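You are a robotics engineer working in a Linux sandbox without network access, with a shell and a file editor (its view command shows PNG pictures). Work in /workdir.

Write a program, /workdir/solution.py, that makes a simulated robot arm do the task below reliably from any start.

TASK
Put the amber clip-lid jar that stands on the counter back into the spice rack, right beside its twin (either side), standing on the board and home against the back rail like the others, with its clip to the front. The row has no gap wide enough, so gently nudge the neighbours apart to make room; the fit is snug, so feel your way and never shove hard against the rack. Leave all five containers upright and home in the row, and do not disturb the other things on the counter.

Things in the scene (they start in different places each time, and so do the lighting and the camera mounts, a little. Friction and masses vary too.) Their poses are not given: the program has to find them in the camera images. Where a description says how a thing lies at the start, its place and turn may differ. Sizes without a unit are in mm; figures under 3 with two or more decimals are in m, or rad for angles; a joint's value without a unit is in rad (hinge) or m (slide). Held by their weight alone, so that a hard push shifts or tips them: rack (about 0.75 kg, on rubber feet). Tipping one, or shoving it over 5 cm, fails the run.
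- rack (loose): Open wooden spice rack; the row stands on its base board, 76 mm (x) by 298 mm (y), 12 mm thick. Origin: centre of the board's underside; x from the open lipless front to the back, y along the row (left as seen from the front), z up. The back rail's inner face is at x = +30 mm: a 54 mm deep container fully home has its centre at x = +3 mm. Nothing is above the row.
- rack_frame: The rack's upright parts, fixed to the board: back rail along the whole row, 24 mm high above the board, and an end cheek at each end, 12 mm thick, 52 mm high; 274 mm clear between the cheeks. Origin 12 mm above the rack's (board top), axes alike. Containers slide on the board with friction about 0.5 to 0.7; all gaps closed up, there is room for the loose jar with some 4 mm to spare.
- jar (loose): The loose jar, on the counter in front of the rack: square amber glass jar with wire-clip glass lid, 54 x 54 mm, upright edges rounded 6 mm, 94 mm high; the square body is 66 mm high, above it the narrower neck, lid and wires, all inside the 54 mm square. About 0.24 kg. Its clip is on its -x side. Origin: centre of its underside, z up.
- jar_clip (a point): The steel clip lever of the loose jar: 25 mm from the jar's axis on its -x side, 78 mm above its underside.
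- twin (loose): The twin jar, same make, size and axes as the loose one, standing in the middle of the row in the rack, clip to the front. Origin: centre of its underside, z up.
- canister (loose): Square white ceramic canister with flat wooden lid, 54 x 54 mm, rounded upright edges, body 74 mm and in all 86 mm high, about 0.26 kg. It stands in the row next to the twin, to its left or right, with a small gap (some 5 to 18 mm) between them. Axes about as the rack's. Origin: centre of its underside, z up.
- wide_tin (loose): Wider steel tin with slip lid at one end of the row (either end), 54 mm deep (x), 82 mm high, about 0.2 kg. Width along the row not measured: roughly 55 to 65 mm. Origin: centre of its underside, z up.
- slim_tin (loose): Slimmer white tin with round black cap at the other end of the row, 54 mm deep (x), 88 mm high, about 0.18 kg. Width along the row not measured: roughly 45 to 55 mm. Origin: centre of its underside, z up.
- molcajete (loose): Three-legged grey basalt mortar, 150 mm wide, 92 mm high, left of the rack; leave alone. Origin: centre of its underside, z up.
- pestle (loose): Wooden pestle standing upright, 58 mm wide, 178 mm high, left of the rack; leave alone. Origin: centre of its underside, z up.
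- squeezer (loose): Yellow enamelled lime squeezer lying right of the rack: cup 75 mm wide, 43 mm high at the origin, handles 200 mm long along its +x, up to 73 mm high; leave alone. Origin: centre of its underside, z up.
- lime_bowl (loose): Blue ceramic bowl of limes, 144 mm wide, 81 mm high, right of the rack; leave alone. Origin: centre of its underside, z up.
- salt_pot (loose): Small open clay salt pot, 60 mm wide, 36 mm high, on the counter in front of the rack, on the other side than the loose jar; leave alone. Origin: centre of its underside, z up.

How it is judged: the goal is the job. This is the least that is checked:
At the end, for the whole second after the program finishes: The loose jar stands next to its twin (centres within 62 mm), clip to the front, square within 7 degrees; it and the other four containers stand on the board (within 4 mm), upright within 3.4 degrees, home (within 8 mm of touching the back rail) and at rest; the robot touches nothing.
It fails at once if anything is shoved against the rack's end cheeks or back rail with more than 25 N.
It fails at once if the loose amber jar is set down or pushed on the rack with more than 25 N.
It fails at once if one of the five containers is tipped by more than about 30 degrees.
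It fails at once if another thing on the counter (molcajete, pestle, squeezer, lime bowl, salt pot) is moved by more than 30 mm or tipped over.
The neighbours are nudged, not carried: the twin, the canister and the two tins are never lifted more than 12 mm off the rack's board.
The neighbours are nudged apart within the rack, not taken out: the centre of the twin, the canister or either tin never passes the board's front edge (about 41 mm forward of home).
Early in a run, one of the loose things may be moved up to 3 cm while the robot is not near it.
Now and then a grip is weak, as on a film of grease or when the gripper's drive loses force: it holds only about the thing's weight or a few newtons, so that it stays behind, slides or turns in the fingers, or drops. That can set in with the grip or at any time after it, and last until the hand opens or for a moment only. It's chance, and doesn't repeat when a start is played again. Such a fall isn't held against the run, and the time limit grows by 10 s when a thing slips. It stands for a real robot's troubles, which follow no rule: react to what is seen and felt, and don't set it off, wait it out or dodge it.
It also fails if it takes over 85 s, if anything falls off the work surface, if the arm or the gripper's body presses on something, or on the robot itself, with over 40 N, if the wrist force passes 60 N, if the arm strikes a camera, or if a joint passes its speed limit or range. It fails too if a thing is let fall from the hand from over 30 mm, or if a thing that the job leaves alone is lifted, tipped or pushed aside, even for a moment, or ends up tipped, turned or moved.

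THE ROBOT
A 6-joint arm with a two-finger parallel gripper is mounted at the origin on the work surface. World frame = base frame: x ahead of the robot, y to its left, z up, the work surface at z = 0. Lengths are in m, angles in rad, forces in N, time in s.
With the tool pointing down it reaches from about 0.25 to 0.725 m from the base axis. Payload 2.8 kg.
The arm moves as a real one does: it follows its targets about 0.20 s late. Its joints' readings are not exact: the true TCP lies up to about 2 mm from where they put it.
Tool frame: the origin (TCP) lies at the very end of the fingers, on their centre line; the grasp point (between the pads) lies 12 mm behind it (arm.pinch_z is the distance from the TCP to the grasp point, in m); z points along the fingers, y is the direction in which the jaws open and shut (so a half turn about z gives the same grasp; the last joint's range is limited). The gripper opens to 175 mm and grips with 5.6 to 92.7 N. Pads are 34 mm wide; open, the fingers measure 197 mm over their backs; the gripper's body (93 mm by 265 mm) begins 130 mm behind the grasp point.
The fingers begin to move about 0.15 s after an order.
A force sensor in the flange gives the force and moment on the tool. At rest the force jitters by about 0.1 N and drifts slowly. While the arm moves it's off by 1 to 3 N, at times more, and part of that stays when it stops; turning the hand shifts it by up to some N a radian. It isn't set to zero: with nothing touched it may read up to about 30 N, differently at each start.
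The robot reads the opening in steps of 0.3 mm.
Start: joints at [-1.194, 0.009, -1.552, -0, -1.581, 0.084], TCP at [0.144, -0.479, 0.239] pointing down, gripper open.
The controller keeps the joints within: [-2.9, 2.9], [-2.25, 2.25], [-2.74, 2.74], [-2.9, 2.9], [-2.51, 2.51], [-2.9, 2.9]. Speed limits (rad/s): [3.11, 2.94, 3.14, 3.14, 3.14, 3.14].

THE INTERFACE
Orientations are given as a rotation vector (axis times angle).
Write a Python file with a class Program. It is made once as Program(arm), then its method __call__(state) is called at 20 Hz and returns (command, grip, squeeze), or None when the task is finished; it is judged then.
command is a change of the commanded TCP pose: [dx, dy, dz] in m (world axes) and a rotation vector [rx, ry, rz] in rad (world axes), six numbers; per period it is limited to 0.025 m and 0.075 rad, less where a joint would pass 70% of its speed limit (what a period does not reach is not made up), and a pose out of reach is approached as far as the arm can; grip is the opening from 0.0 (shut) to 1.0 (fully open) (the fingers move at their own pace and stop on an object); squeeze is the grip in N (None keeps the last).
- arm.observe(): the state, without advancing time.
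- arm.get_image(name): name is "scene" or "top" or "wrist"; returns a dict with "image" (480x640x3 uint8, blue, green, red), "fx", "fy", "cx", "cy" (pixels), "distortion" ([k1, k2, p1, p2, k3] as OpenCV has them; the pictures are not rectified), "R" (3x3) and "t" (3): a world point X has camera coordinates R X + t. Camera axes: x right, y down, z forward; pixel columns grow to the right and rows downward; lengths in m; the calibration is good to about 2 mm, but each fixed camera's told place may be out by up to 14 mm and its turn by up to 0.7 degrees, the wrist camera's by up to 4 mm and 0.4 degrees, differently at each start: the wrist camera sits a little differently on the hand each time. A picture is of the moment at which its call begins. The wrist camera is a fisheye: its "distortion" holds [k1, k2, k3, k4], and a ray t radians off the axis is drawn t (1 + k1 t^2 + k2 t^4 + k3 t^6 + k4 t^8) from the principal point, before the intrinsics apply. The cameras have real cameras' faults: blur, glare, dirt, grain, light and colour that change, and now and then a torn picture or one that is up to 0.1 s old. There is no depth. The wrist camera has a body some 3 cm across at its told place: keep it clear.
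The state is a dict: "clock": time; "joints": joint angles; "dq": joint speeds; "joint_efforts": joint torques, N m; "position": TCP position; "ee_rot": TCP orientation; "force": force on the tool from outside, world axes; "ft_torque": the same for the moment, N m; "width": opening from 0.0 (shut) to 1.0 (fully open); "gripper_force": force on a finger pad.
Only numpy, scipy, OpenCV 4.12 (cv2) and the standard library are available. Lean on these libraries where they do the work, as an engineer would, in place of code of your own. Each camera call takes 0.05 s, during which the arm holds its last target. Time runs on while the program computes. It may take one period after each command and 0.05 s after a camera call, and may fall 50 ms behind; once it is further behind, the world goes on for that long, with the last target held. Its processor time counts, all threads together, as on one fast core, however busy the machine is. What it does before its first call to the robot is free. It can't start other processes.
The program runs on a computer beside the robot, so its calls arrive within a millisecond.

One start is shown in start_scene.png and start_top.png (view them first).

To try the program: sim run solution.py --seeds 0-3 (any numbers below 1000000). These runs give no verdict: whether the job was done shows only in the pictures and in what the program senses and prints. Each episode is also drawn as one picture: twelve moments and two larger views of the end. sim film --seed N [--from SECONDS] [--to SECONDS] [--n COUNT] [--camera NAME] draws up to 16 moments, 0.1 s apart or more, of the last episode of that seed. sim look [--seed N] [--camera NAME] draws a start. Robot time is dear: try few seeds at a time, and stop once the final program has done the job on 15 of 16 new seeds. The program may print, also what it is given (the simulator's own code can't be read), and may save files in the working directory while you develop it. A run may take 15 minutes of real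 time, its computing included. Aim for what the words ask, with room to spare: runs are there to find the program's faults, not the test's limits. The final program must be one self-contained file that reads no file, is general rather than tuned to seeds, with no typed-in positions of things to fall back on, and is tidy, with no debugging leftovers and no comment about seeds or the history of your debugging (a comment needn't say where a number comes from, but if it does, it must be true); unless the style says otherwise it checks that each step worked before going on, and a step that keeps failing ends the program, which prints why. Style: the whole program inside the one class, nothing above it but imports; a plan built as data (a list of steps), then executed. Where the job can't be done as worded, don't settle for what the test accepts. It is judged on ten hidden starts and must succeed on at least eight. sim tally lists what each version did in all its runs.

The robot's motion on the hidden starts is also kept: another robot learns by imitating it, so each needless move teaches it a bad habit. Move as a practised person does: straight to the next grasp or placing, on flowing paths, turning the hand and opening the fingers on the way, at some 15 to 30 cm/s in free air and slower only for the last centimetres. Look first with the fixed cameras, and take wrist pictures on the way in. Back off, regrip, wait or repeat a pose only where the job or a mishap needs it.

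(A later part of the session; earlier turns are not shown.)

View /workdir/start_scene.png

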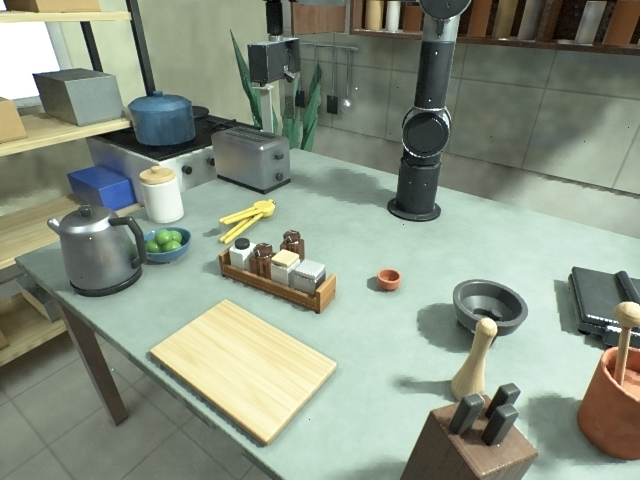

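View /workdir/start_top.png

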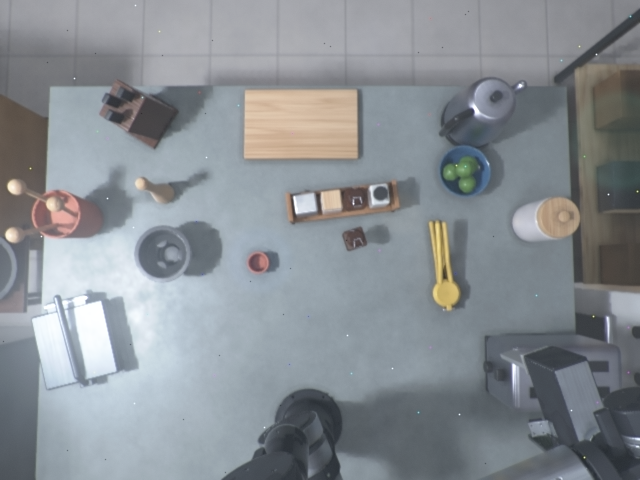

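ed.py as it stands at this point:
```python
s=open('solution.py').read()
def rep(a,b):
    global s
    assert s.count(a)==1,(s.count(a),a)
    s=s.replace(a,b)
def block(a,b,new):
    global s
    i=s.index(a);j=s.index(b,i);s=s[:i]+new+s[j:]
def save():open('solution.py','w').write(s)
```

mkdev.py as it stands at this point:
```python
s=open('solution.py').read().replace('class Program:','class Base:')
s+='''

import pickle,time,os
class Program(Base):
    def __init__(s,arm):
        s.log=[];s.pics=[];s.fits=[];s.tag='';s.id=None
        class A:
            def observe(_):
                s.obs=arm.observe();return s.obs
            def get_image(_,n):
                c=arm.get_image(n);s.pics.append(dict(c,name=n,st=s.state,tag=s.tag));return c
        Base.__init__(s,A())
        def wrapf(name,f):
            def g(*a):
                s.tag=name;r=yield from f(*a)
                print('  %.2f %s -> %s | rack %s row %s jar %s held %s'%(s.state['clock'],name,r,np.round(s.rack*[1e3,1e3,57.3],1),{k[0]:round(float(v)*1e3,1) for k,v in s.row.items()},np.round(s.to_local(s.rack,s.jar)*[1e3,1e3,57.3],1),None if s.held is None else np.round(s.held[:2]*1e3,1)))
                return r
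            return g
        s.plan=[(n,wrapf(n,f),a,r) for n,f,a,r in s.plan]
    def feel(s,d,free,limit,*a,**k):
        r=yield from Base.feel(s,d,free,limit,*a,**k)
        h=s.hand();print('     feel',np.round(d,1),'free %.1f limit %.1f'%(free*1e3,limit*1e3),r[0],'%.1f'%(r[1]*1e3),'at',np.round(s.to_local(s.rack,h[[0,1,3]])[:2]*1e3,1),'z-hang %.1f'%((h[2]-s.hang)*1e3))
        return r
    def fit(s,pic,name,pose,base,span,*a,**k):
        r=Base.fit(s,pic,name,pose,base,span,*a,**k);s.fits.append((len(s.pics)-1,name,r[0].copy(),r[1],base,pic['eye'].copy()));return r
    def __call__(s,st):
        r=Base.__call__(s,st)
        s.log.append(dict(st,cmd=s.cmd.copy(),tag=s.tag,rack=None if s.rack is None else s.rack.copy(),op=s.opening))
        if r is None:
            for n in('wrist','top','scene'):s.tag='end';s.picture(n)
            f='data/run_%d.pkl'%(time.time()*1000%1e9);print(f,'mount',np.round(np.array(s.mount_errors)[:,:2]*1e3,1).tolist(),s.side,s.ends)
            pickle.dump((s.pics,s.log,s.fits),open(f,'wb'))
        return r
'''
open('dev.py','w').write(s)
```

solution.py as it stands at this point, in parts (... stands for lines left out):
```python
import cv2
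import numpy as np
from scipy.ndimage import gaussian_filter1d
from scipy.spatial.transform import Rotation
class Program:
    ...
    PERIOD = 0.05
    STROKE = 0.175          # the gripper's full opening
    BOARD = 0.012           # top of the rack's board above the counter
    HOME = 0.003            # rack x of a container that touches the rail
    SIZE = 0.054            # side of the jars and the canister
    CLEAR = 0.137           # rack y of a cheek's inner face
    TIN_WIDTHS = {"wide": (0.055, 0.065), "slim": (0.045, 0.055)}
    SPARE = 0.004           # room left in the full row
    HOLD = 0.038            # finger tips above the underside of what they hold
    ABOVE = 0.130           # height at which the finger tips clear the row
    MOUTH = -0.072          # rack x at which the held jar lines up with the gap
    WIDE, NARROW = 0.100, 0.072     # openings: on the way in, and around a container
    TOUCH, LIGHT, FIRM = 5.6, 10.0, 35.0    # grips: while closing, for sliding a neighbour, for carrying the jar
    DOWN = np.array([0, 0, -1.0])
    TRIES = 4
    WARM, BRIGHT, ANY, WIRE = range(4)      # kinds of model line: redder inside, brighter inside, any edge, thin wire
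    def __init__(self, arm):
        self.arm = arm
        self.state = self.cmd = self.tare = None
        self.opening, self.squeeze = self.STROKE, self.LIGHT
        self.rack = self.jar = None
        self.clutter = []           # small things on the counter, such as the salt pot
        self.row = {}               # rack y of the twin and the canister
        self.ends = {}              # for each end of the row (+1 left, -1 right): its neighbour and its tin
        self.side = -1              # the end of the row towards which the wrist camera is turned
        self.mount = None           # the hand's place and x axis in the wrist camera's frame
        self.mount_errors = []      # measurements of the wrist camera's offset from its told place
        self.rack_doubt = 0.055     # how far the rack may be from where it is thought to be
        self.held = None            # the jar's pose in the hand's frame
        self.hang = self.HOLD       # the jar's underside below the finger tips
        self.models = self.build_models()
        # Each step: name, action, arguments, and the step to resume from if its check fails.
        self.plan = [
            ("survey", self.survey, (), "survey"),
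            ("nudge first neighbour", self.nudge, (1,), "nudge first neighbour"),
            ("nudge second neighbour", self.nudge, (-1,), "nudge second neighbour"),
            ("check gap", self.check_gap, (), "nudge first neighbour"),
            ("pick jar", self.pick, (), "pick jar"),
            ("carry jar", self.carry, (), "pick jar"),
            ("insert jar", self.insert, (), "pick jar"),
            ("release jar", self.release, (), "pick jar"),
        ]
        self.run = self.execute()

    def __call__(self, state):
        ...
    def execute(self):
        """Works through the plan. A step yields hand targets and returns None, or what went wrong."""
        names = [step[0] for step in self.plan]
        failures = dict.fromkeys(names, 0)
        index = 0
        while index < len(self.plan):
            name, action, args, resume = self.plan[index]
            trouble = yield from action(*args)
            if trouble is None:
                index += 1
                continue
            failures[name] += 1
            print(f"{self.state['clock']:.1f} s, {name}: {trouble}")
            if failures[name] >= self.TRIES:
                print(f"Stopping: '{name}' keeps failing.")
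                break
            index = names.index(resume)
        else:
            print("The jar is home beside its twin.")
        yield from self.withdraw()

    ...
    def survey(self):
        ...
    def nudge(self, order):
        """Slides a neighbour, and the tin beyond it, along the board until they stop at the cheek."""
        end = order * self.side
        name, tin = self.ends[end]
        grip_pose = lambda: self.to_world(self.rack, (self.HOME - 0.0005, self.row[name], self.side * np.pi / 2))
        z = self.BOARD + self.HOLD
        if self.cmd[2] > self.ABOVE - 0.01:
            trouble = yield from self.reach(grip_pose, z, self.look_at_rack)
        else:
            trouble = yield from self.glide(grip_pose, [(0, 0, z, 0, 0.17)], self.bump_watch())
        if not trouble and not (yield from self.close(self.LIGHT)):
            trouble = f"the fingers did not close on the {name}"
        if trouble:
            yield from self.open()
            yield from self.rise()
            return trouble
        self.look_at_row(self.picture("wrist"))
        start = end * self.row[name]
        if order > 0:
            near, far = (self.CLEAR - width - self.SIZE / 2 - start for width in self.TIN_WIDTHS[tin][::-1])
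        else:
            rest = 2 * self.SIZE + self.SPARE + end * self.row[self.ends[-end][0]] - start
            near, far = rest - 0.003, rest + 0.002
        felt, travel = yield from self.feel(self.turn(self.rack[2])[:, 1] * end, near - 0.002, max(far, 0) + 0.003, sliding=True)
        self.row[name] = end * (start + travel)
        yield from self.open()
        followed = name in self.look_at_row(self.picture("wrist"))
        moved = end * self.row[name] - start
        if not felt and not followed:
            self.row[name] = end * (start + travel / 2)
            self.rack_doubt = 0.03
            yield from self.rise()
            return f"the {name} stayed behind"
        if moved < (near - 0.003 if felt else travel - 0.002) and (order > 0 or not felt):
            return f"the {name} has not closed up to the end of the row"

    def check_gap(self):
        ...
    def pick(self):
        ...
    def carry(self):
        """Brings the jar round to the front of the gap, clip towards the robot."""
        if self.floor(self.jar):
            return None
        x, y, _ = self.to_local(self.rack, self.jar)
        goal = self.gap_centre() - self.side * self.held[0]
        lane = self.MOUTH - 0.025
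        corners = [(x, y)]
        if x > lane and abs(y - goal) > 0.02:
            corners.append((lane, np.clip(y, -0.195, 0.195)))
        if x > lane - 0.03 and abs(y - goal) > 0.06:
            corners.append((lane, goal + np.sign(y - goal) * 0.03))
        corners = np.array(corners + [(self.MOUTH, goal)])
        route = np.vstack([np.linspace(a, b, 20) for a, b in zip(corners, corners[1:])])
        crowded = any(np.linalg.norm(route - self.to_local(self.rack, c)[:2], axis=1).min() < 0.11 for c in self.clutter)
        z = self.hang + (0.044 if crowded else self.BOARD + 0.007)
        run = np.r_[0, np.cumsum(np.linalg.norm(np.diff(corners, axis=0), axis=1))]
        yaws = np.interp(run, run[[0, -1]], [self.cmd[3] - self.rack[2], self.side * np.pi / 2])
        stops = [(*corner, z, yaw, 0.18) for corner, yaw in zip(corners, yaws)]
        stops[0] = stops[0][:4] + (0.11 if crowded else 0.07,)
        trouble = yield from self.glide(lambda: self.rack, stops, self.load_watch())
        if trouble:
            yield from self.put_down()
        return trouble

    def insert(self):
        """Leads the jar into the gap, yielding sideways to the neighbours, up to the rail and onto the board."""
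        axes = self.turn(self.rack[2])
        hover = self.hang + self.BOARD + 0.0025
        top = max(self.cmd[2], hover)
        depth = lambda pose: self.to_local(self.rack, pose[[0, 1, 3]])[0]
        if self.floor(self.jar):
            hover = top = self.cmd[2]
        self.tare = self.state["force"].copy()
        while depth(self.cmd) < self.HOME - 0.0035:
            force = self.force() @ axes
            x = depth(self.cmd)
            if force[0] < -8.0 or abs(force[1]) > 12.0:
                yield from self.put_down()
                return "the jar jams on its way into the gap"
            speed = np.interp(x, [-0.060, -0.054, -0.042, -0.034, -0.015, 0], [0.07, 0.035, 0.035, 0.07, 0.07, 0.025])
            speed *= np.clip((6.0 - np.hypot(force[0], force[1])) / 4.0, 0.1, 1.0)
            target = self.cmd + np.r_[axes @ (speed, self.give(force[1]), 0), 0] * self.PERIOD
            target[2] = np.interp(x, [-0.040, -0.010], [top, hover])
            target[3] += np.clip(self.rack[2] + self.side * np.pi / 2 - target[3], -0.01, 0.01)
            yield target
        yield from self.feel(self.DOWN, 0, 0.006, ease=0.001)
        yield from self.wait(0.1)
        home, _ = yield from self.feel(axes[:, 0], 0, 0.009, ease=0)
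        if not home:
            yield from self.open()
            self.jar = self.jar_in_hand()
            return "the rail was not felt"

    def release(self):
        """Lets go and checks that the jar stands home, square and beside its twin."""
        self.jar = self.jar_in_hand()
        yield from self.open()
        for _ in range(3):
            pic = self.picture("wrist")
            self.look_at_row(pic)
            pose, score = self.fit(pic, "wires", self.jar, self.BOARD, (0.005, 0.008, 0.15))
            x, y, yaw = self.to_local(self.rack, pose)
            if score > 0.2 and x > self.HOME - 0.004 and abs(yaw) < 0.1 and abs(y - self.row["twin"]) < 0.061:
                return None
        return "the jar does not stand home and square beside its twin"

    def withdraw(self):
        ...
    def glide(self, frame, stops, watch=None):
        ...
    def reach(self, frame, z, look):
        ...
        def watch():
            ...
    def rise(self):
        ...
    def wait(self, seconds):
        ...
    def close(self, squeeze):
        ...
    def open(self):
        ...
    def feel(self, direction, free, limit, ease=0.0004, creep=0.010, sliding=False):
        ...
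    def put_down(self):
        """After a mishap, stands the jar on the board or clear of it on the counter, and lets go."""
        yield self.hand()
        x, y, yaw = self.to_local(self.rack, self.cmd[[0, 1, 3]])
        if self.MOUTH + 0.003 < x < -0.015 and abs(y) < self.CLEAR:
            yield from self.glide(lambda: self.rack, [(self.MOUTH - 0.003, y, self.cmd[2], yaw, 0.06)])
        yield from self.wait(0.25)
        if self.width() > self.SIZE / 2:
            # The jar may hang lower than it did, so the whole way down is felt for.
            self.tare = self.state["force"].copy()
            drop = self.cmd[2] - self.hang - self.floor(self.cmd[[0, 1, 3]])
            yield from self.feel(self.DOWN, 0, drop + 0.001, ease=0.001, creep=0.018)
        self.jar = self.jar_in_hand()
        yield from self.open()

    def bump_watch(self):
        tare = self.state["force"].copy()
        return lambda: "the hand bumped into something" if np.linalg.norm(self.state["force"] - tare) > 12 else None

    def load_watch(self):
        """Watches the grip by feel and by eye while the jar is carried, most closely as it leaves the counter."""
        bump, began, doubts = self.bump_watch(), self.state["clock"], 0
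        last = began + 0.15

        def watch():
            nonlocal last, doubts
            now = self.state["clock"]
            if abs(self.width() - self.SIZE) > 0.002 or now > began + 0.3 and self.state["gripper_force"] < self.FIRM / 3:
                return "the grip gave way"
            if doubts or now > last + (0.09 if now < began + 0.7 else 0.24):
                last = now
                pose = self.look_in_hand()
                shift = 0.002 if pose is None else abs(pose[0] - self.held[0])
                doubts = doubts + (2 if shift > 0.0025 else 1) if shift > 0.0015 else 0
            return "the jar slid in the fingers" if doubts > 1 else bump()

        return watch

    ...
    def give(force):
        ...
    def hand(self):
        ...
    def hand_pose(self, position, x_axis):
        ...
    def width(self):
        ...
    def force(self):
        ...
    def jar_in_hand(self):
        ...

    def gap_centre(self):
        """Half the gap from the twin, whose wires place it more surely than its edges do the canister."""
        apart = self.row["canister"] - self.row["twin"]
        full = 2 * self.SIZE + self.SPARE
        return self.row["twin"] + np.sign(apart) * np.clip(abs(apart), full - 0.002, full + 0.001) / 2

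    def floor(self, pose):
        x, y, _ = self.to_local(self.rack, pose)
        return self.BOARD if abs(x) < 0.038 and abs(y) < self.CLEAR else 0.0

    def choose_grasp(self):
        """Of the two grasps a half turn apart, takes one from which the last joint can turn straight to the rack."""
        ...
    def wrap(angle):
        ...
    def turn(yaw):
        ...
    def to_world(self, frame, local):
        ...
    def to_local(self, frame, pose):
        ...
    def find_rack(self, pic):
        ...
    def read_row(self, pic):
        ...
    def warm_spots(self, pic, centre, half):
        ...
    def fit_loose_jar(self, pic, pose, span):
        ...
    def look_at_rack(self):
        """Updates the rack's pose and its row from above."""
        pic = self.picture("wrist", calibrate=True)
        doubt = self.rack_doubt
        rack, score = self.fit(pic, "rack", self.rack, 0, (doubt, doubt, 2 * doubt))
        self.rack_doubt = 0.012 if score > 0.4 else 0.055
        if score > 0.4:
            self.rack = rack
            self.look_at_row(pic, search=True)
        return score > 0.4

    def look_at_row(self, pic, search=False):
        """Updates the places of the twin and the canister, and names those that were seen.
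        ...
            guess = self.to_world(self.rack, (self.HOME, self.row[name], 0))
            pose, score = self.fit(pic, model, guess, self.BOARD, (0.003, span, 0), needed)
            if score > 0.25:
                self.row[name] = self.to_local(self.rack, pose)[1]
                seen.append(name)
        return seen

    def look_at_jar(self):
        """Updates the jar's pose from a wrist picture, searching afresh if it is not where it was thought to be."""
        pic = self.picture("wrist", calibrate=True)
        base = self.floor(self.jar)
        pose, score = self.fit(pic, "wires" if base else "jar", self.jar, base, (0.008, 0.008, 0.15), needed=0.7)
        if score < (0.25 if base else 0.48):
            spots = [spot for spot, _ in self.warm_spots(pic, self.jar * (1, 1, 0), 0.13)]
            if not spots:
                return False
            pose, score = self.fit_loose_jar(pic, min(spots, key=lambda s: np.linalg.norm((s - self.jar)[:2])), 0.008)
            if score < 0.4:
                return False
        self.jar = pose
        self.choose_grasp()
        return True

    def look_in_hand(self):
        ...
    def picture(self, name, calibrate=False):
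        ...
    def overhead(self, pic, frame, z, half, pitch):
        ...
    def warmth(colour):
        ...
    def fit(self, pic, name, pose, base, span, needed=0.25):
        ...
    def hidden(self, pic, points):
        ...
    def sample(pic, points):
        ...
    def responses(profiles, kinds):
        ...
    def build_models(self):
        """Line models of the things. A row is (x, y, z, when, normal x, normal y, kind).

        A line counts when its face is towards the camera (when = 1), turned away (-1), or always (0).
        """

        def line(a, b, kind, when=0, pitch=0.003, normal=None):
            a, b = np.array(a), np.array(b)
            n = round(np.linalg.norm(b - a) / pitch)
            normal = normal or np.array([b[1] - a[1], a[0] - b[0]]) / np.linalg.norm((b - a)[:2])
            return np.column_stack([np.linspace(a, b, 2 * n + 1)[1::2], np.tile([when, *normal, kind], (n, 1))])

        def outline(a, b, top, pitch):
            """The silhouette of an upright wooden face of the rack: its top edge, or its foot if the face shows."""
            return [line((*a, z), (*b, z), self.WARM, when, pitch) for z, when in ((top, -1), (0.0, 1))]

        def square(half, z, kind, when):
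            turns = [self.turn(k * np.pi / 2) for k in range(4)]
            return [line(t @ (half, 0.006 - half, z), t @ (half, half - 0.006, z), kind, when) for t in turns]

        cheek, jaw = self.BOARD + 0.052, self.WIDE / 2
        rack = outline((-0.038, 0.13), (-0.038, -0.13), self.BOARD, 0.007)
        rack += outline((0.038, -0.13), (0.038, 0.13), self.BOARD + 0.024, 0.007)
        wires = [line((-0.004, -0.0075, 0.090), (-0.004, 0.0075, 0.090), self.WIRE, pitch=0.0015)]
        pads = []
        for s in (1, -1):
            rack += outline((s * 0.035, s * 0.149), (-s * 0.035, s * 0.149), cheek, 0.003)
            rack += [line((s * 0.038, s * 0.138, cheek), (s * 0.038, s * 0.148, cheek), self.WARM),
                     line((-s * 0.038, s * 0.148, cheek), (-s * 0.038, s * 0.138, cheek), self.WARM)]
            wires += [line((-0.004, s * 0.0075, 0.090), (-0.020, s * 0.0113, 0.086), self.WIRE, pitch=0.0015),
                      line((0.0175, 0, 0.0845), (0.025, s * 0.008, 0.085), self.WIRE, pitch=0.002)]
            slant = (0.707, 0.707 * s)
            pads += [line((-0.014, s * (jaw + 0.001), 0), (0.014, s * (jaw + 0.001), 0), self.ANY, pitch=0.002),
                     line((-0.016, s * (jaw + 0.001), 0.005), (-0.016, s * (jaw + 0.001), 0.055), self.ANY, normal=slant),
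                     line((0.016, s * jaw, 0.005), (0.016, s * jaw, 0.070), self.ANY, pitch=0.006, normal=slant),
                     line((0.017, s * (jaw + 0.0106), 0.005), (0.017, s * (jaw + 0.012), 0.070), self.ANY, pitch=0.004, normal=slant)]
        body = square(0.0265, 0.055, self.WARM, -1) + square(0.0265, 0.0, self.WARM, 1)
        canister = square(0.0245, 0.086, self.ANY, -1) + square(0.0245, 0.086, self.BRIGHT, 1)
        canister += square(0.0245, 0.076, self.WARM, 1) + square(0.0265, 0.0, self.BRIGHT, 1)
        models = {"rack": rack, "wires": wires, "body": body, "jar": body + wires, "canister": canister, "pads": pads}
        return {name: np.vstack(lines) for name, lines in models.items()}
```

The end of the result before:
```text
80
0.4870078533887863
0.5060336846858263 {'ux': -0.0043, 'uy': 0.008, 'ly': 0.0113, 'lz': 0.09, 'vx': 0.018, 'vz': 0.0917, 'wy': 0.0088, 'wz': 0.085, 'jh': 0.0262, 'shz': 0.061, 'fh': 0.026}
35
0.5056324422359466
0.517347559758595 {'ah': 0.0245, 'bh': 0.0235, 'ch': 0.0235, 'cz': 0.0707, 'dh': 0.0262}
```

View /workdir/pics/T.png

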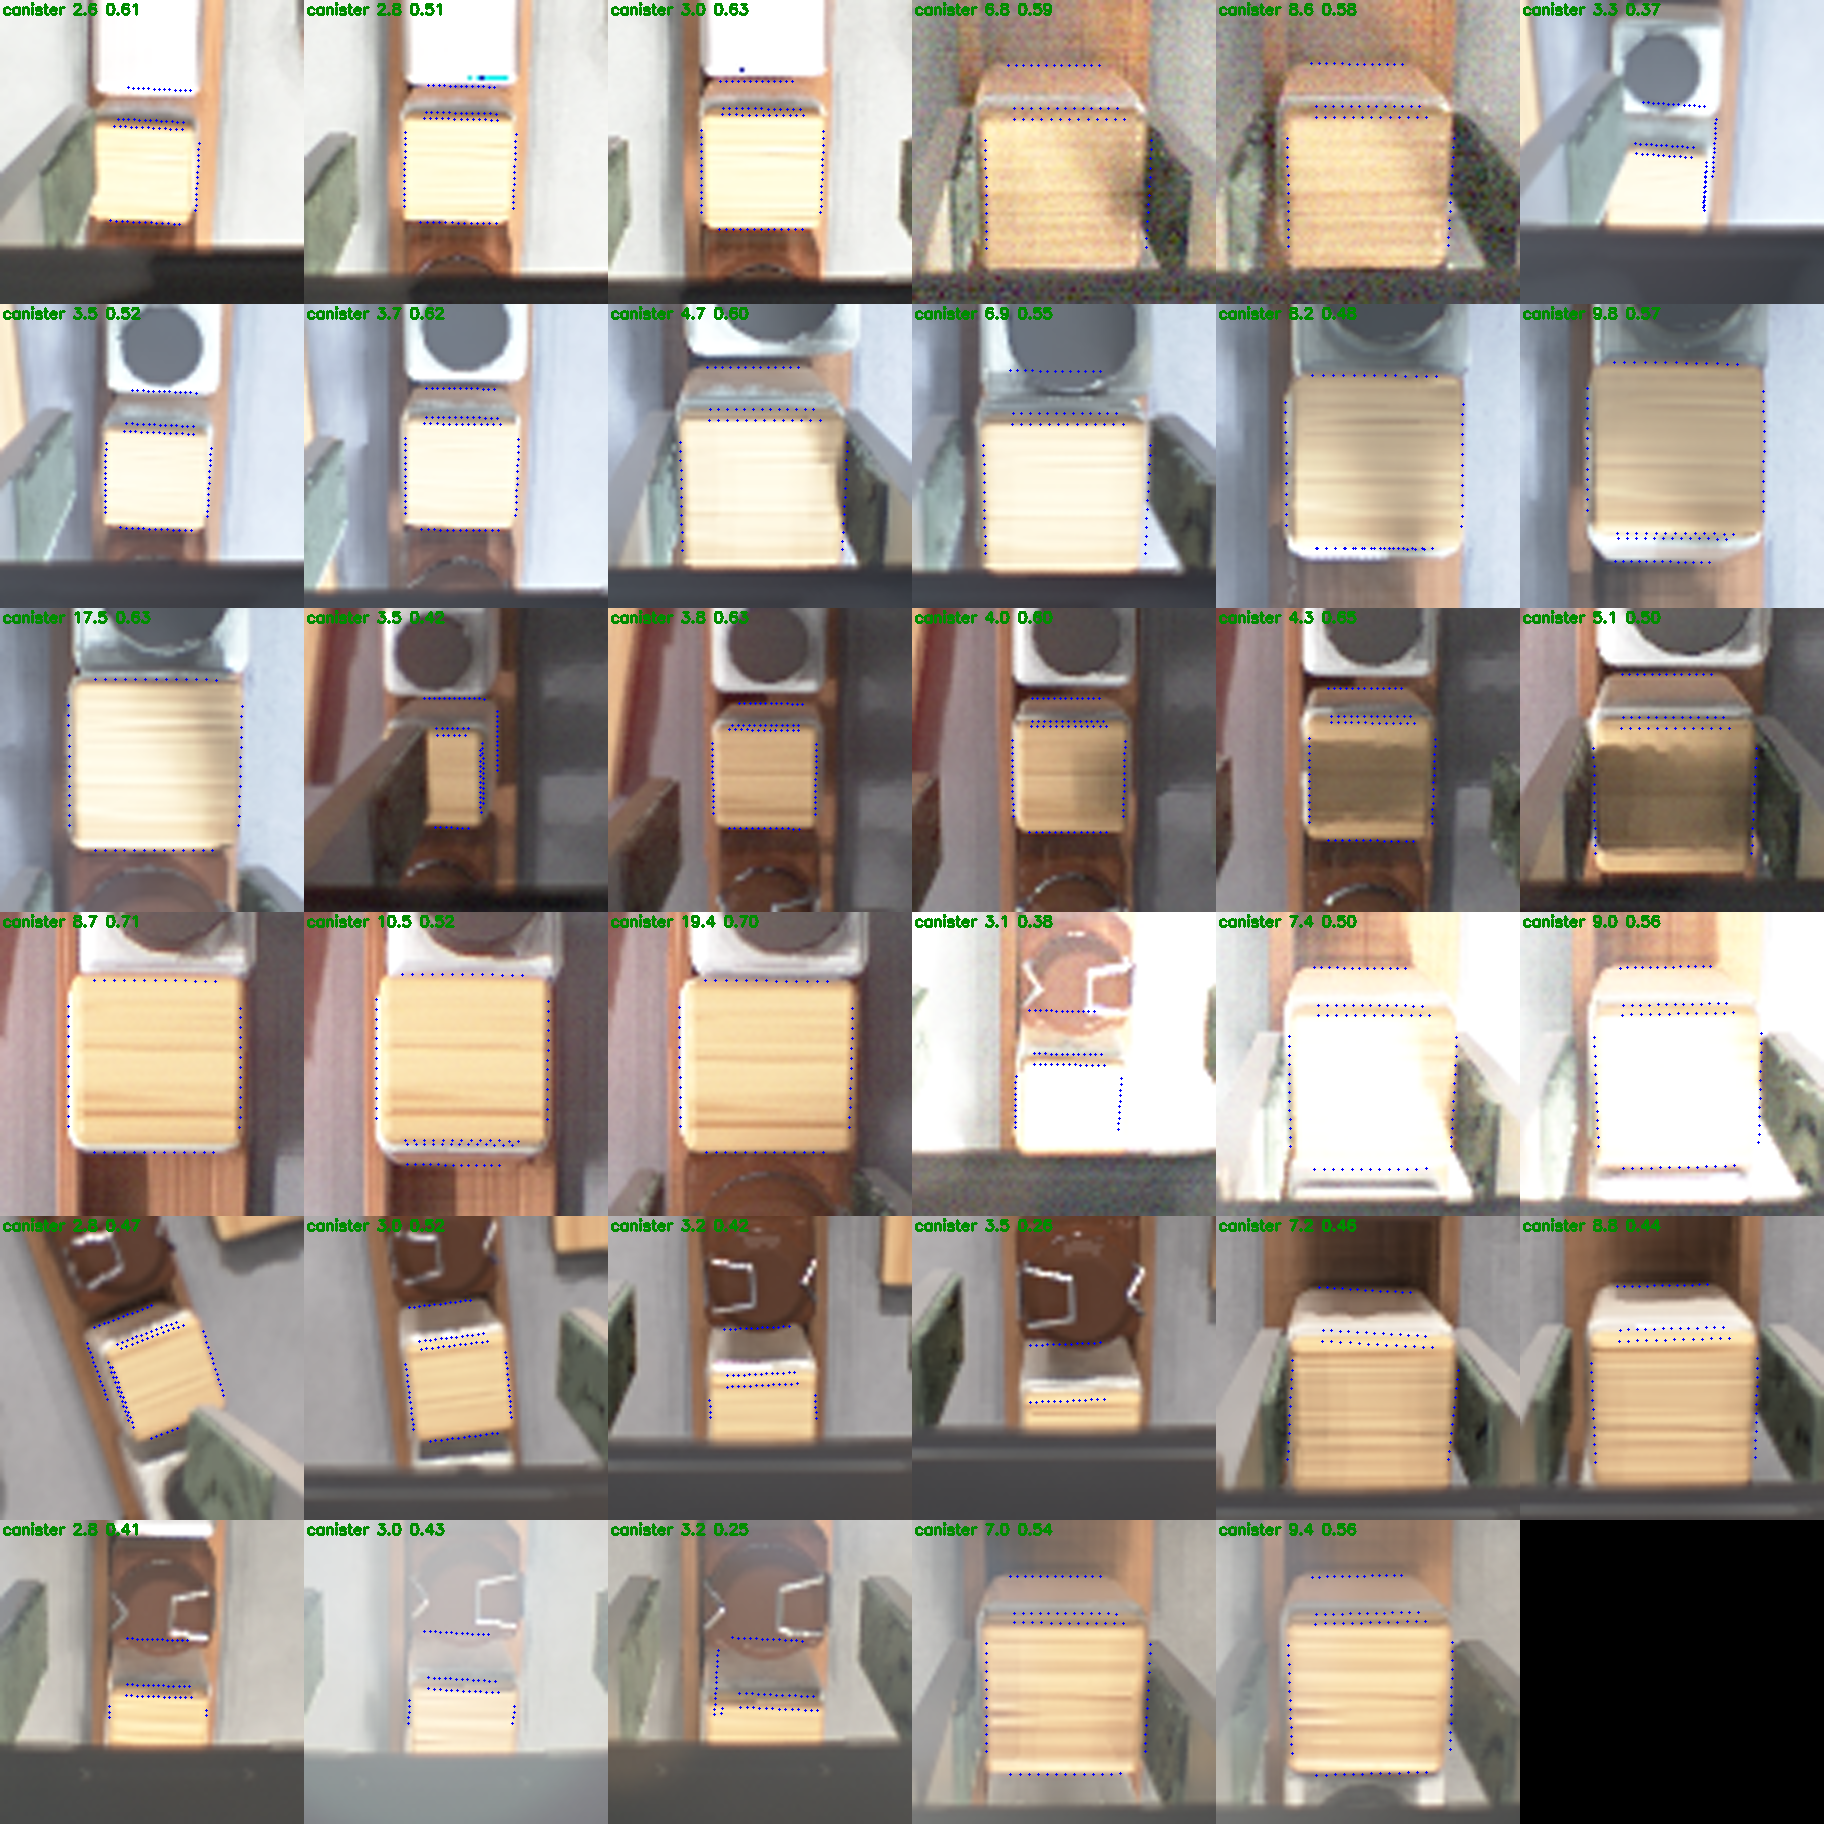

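```bash
cd /workdir; python3 - <<'E'
from ed import *
rep("line((-0.004, -0.0075, 0.090), (-0.004, 0.0075, 0.090)","line((-0.0043, -0.008, 0.0935), (-0.0043, 0.008, 0.0935)")
rep("line((-0.004, s * 0.0075, 0.090), (-0.020, s * 0.0113, 0.086)","line((-0.0043, s * 0.008, 0.0935), (-0.020, s * 0.0113, 0.090)")
rep("line((0.0175, 0, 0.0845), (0.025, s * 0.008, 0.085)","line((0.018, 0, 0.0917), (0.025, s * 0.0088, 0.085)")
rep("square(0.0265, 0.055, self.WARM, -1) + square(0.0265, 0.0, self.WARM, 1)","square(0.0262, 0.061, self.WARM, -1) + square(0.026, 0.0, self.WARM, 1)")
rep("square(0.0245, 0.086, self.BRIGHT, 1)","square(0.0238, 0.086, self.BRIGHT, 1)")
rep("square(0.0245, 0.076, self.WARM, 1) + square(0.0265, 0.0,","square(0.024, 0.074, self.WARM, 1) + square(0.0262, 0.0,")
block("        seen = []\n","    def look_at_jar",'''        seen = []
        limits = {"twin": ("wires", 0.024, 0.7, 0.25),
                  "canister": ("canister", 0.024, 0.95, 0.4) if search else ("canister", 0.006, 0.6, 0.38)}
        for name, (model, span, needed, good) in limits.items():
            guess = self.to_world(self.rack, (self.HOME, self.row[name], 0))
            pose, score = self.fit(pic, model, guess, self.BOARD, (0.003, span, 0), needed)
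            if score > good:
                self.row[name] = self.to_local(self.rack, pose)[1]
                seen.append(name)
        return seen

''')
rep("""        followed = name in self.look_at_row(self.picture("wrist"))
""","""        followed = any(name in self.look_at_row(self.picture("wrist")) for _ in range(2))
""")
rep("""        if not felt and not followed:
            self.row[name] = end * (start + travel / 2)""","""        if not followed and not (felt and self.retrying):
            self.row[name] = end * (start + travel / 2)""")
rep("            trouble = yield from action(*args)\n","            self.retrying = failures[name] > 0\n            trouble = yield from action(*args)\n")
rep("        self.models = self.build","        self.retrying = False       # whether the current step has failed before\n        self.models = self.build")
rep('("insert jar", self.insert, (), "pick jar")','("insert jar", self.insert, (), "nudge first neighbour")')
rep("""        if self.cmd[2] > self.ABOVE - 0.01:
            trouble = yield from self.reach(grip_pose""","""        if order > 0 and self.held is not None or self.cmd[2] > self.ABOVE - 0.01:
            trouble = yield from self.reach(grip_pose""")
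rep("        if score > 0.4:\n            self.rack = rack\n","""        if score > 0.4:
            if self.held is None:
                # What only the top camera has seen shares that camera's offset with the rack.
                for pose in (self.jar, *self.clutter):
                    pose[:2] += (rack - self.rack)[:2]
            self.rack = rack
""")
block("    def insert","    def release",'''    def insert(self):
        """Leads the jar into the gap, yielding sideways to the neighbours, down to the board and up to the rail."""
        axes = self.turn(self.rack[2])
        top = self.cmd[2]
        hover = min(top, self.hang + self.BOARD + 0.0025)
        self.tare = self.state["force"].copy()
        watch = self.load_watch(lifting=False)
        while (x := self.to_local(self.rack, self.cmd[[0, 1, 3]])[0]) < self.HOME - 0.0035:
            force = self.force() @ axes
            trouble = "the jar jams on its way into the gap" if force[0] < -5.0 else watch() if x < -0.02 else None
            if trouble:
                yield from self.put_down()
                return trouble
            if force[2] > 4.0:
                top = hover = self.hand()[2] + 0.001
            speed = np.interp(x, [-0.060, -0.054, -0.044, -0.036, -0.015, 0], [0.08, 0.04, 0.04, 0.07, 0.07, 0.025])
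            speed *= np.clip((5.0 - np.hypot(force[0], force[1])) / 3.0, 0.1, 1.0)
            target = self.cmd + np.r_[axes @ (speed, self.give(force[1]), 0), 0] * self.PERIOD
            target[2] = np.interp(x, [-0.044, -0.010], [top, hover])
            target[3] += np.clip(self.rack[2] + self.side * np.pi / 2 - target[3], -0.01, 0.01)
            yield target
        yield from self.feel(self.DOWN, 0, 0.006, ease=0.0008)
        yield from self.wait(0.1)
        yield from self.feel(axes[:, 0], 0, 0.008, ease=0)

''')
rep("self.load_watch())","self.load_watch(lifting=True))")
rep("def load_watch(self):","def load_watch(self, lifting):")
rep("(0.09 if now < began + 0.7 else 0.24)","(0.09 if lifting and now < began + 0.7 else 0.24)")
rep("""        if self.MOUTH + 0.003 < x < -0.015 and abs(y) < self.CLEAR:
            yield from self.glide(lambda: self.rack, [(self.MOUTH - 0.003, y, self.cmd[2], yaw, 0.06)])
""","""        if self.MOUTH + 0.003 < x < -0.03 and abs(y) < self.CLEAR:
            out = self.MOUTH - 0.018
            room = lambda dy: self.clearance(np.array([(out, y + dy)]))
            dy = max((0, 0.04, -0.04, 0.08, -0.08), key=lambda dy: min(room(dy), 0.08))
            yield from self.glide(lambda: self.rack, [(out, y + d, self.cmd[2], yaw, 0.06) for d in (0, dy)])
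""")
rep("crowded = any(np.linalg.norm(route - self.to_local(self.rack, c)[:2], axis=1).min() < 0.11 for c in self.clutter)","crowded = self.clearance(route) < 0.11")
rep("    def floor(self",'''    def clearance(self, points):
        """The least distance from points in the rack's frame to the centre of anything small on the counter."""
        return min((np.linalg.norm(points - self.to_local(self.rack, c)[:2], axis=1).min() for c in self.clutter), default=1.0)

    def floor(self''')
save()
d=open('mkdev.py').read()
d=d.replace("    def fit(s,","""    def dump(s,n):
        for q in s.log[-n:]:print('      |%.2f'%q['clock'],np.round(q['position']*1e3),np.round(q['force']-s.log[-n]['force'],1),'w%.1f g%.1f'%(q['width']*175,q['gripper_force']))
    def put_down(s):
        print('    PUT DOWN',[(round(f[3],2)) for f in s.fits[-4:]]);s.dump(10);n=len(s.log)
        yield from Base.put_down(s)
        s.dump(min(12,len(s.log)-n))
    def fit(s,""")
d=d.replace("np.array(s.mount_errors)[:,:2]*1e3","np.median(s.mount_errors,0)*1e3")
open('mkdev.py','w').write(d)
E
mv data/run_* old/; python3 mkdev.py; sim run dev.py --seeds 4,5,8,9 | grep -v drawn
```

```text
seed 4: ran (20.9 s)
  peaks (forces smoothed over 0.04 s; joint_speed as a share of its limit): {'wrist_N': 8.94, 'joint_speed': 0.41}
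  printed:
      0.05 survey -> None | rack [562.4 -96.2 -10. ] row {'c': -32.1, 't': 33.4} jar [-55.6 207.    1.5] held None
         feel [-0.2 -1.  -0. ] free 10.9 limit 25.9 True 18.0 at [  1.8 -51.2] z-hang 14.6
      5.60 nudge first neighbour -> None | rack [573.6 -98.6 -10.3] row {'c': -51.8, 't': 33.4} jar [-56.7 206.7   1.8] held None
         feel [0.2 1.  0. ] free 22.9 limit 32.9 True 25.7 at [ 1.6 59.1] z-hang 12.2
      8.40 nudge second neighbour -> None | rack [573.6 -98.6 -10.3] row {'c': -50.8, 't': 60.9} jar [-56.7 206.7   1.8] held None
      8.40 check gap -> None | rack [573.6 -98.6 -10.3] row {'c': -50.8, 't': 60.9} jar [-56.7 206.7   1.8] held None
      13.25 pick jar -> None | rack [573.6 -98.6 -10.3] row {'c': -50.8, 't': 60.9} jar [-40.5 202.3   4. ] held [-0.6  0. ]
      15.50 carry jar -> None | rack [573.6 -98.6 -10.3] row {'c': -50.8, 't': 60.9} jar [-40.5 202.3   4. ] held [-0.6  0. ]
         feel [ 0.  0. -1.] free 0.0 limit 6.0 True 2.2 at [0.  5.7] z-hang 12.3
         feel [ 1.  -0.2  0. ] free 0.0 limit 8.0 True 2.7 at [2.4 5.6] z-hang 13.4
      18.10 insert jar -> None | rack [573.6 -98.6 -10.3] row {'c': -50.8, 't': 60.9} jar [-40.5 202.3   4. ] held [-0.6  0. ]
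      18.35 release jar -> None | rack [573.6 -98.6 -10.3] row {'c': -50.8, 't': 60.2} jar [ 2.4  4.9 -0. ] held [-0.6  0. ]
    The jar is home beside its twin.
    data/run_219285462.pkl mount [-0.6, 0.5, 3.0] 1 {1: ('twin', 'slim'), -1: ('canister', 'wide')}
seed 5: ran (25.27 s, 0.07 s of it while the program computed)
  peaks (forces smoothed over 0.04 s; joint_speed as a share of its limit): {'wrist_N': 10.94, 'joint_speed': 0.52}
  printed:
      0.05 survey -> None | rack [562.8  87.8  -5.3] row {'c': 36.5, 't': -29.0} jar [ -87.1 -301.8   95.3] held None
         feel [-0.1 -1.  -0. ] free 23.5 limit 38.5 True 31.3 at [  1.8 -60.4] z-hang 13.7
      6.47 nudge first neighbour -> None | rack [562.4  87.9  -6.1] row {'c': 36.5, 't': -60.8} jar [ -82.7 -303.    96.1] held None
         feel [0.1 1.  0. ] free 8.6 limit 18.6 False 18.6 at [ 1.8 55.6] z-hang 12.5
      10.78 nudge second neighbour -> the canister stayed behind | rack [562.4  87.9  -6.1] row {'c': 45.1, 't': -63.0} jar [ -82.7 -303.    96.1] held None
    10.8 s, nudge second neighbour: the canister stayed behind
         feel [0.1 1.  0. ] free 5.6 limit 15.6 True 11.5 at [ 2.3 49.9] z-hang 13.6
      13.88 nudge second neighbour -> None | rack [561.3  88.8  -5.7] row {'c': 49.8, 't': -63.4} jar [ -84.7 -302.5   95.7] held None
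      13.88 check gap -> None | rack [561.3  88.8  -5.7] row {'c': 49.8, 't': -63.4} jar [ -84.7 -302.5   95.7] held None
      17.23 pick jar -> None | rack [561.3  88.8  -5.7] row {'c': 49.8, 't': -63.4} jar [-107.1 -296.    95.6] held [-1.  0.]
      19.73 carry jar -> None | rack [561.3  88.8  -5.7] row {'c': 49.8, 't': -63.4} jar [-107.1 -296.    95.6] held [-1.  0.]
         feel [ 0.  0. -1.] free 0.0 limit 6.0 True 2.1 at [ 0.9 -7.9] z-hang 12.4
         feel [ 1.  -0.1  0. ] free 0.0 limit 8.0 True 3.4 at [ 4.1 -8.3] z-hang 13.8
      22.48 insert jar -> None | rack [561.3  88.8  -5.7] row {'c': 49.8, 't': -63.4} jar [-107.1 -296.    95.6] held [-1.  0.]
      22.73 release jar -> None | rack [561.3  88.8  -5.7] row {'c': 49.8, 't': -62.5} jar [ 4.1 -7.3 -0. ] held [-1.  0.]
    The jar is home beside its twin.
    data/run_219392388.pkl mount [-1.9, 1.0, 3.0] -1 {1: ('canister', 'wide'), -1: ('twin', 'slim')}
seed 8: ran (21.01 s, 0.06 s of it while the program computed)
  peaks (forces smoothed over 0.04 s; joint_speed as a share of its limit): {'wrist_N': 7.84, 'joint_speed': 0.43}
  printed:
      0.05 survey -> None | rack [591.9 112.2   6.5] row {'c': -32.4, 't': 33.1} jar [-130.9    6.5 -130.1] held None
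         feel [-0.1  1.   0. ] free 13.0 limit 28.0 True 19.0 at [ 2.1 49.6] z-hang 13.5
      6.51 nudge first neighbour -> None | rack [588.6 120.3   5.5] row {'c': -32.4, 't': 49.0} jar [-131.     4.3 -129.1] held None
         feel [ 0.1 -1.  -0. ] free 23.9 limit 33.9 True 28.7 at [  2.5 -61.2] z-hang 12.2
      9.56 nudge second neighbour -> None | rack [588.6 120.3   5.5] row {'c': -62.5, 't': 50.2} jar [-131.     4.3 -129.1] held None
      9.56 check gap -> None | rack [588.6 120.3   5.5] row {'c': -62.5, 't': 50.2} jar [-131.     4.3 -129.1] held None
      13.06 pick jar -> None | rack [588.6 120.3   5.5] row {'c': -62.5, 't': 50.2} jar [-113.     2.1 -136.4] held [0. 0.]
      15.61 carry jar -> None | rack [588.6 120.3   5.5] row {'c': -62.5, 't': 50.2} jar [-113.     2.1 -136.4] held [0. 0.]
         feel [ 0.  0. -1.] free 0.0 limit 6.0 True 2.0 at [-1.5 -6.4] z-hang 12.5
         feel [1.  0.1 0. ] free 0.0 limit 8.0 True 3.7 at [ 3.4 -6.3] z-hang 13.4
      18.21 insert jar -> None | rack [588.6 120.3   5.5] row {'c': -62.5, 't': 50.2} jar [-113.     2.1 -136.4] held [0. 0.]
      18.46 release jar -> None | rack [588.6 120.3   5.5] row {'c': -62.5, 't': 49.3} jar [ 3.4 -6.3  0. ] held [0. 0.]
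    The jar is home beside its twin.
    data/run_219299555.pkl mount [1.9, -1.2, 0.0] 1 {1: ('twin', 'wide'), -1: ('canister', 'slim')}
seed 9: ran (18.76 s, 0.06 s of it while the program computed)
  peaks (forces smoothed over 0.04 s; joint_speed as a share of its limit): {'wrist_N': 9.68, 'joint_speed': 0.52}
  printed:
      0.05 survey -> None | rack [558.9  64.    6. ] row {'c': 35.9, 't': -29.6} jar [-109.1 -110.3   53.3] held None
         feel [ 0.1 -1.  -0. ] free 20.4 limit 35.4 True 28.4 at [  2.4 -61.3] z-hang 13.3
      6.41 nudge first neighbour -> None | rack [543.3  58.3   5.5] row {'c': 35.9, 't': -61.7} jar [-108.3 -111.1   53.7] held None
         feel [-0.1  1.   0. ] free 8.7 limit 18.7 True 13.3 at [ 0.8 49.4] z-hang 12.6
      9.21 nudge second neighbour -> None | rack [543.3  58.3   5.5] row {'c': 49.8, 't': -63.1} jar [-108.3 -111.1   53.7] held None
      9.21 check gap -> None | rack [543.3  58.3   5.5] row {'c': 49.8, 't': -63.1} jar [-108.3 -111.1   53.7] held None
      11.91 pick jar -> None | rack [543.3  58.3   5.5] row {'c': 49.8, 't': -63.1} jar [ -87.7 -106.5   51.9] held [-1.  0.]
      13.31 carry jar -> None | rack [543.3  58.3   5.5] row {'c': 49.8, 't': -63.1} jar [ -87.7 -106.5   51.9] held [-1.  0.]
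         feel [ 0.  0. -1.] free 0.0 limit 6.0 True 2.2 at [-1.3 -7.7] z-hang 12.3
         feel [1.  0.1 0. ] free 0.0 limit 8.0 True 2.8 at [ 2.5 -7.7] z-hang 13.3
      15.96 insert jar -> None | rack [543.3  58.3   5.5] row {'c': 49.8, 't': -63.1} jar [ -87.7 -106.5   51.9] held [-1.  0.]
      16.21 release jar -> None | rack [543.3  58.3   5.5] row {'c': 49.8, 't': -62.1} jar [ 2.5 -6.8 -0. ] held [-1.  0.]
    The jar is home beside its twin.
    data/run_219258127.pkl mount [0.3, 2.1, 0.0] -1 {1: ('canister', 'wide'), -1: ('twin', 'slim')}
4 run
```

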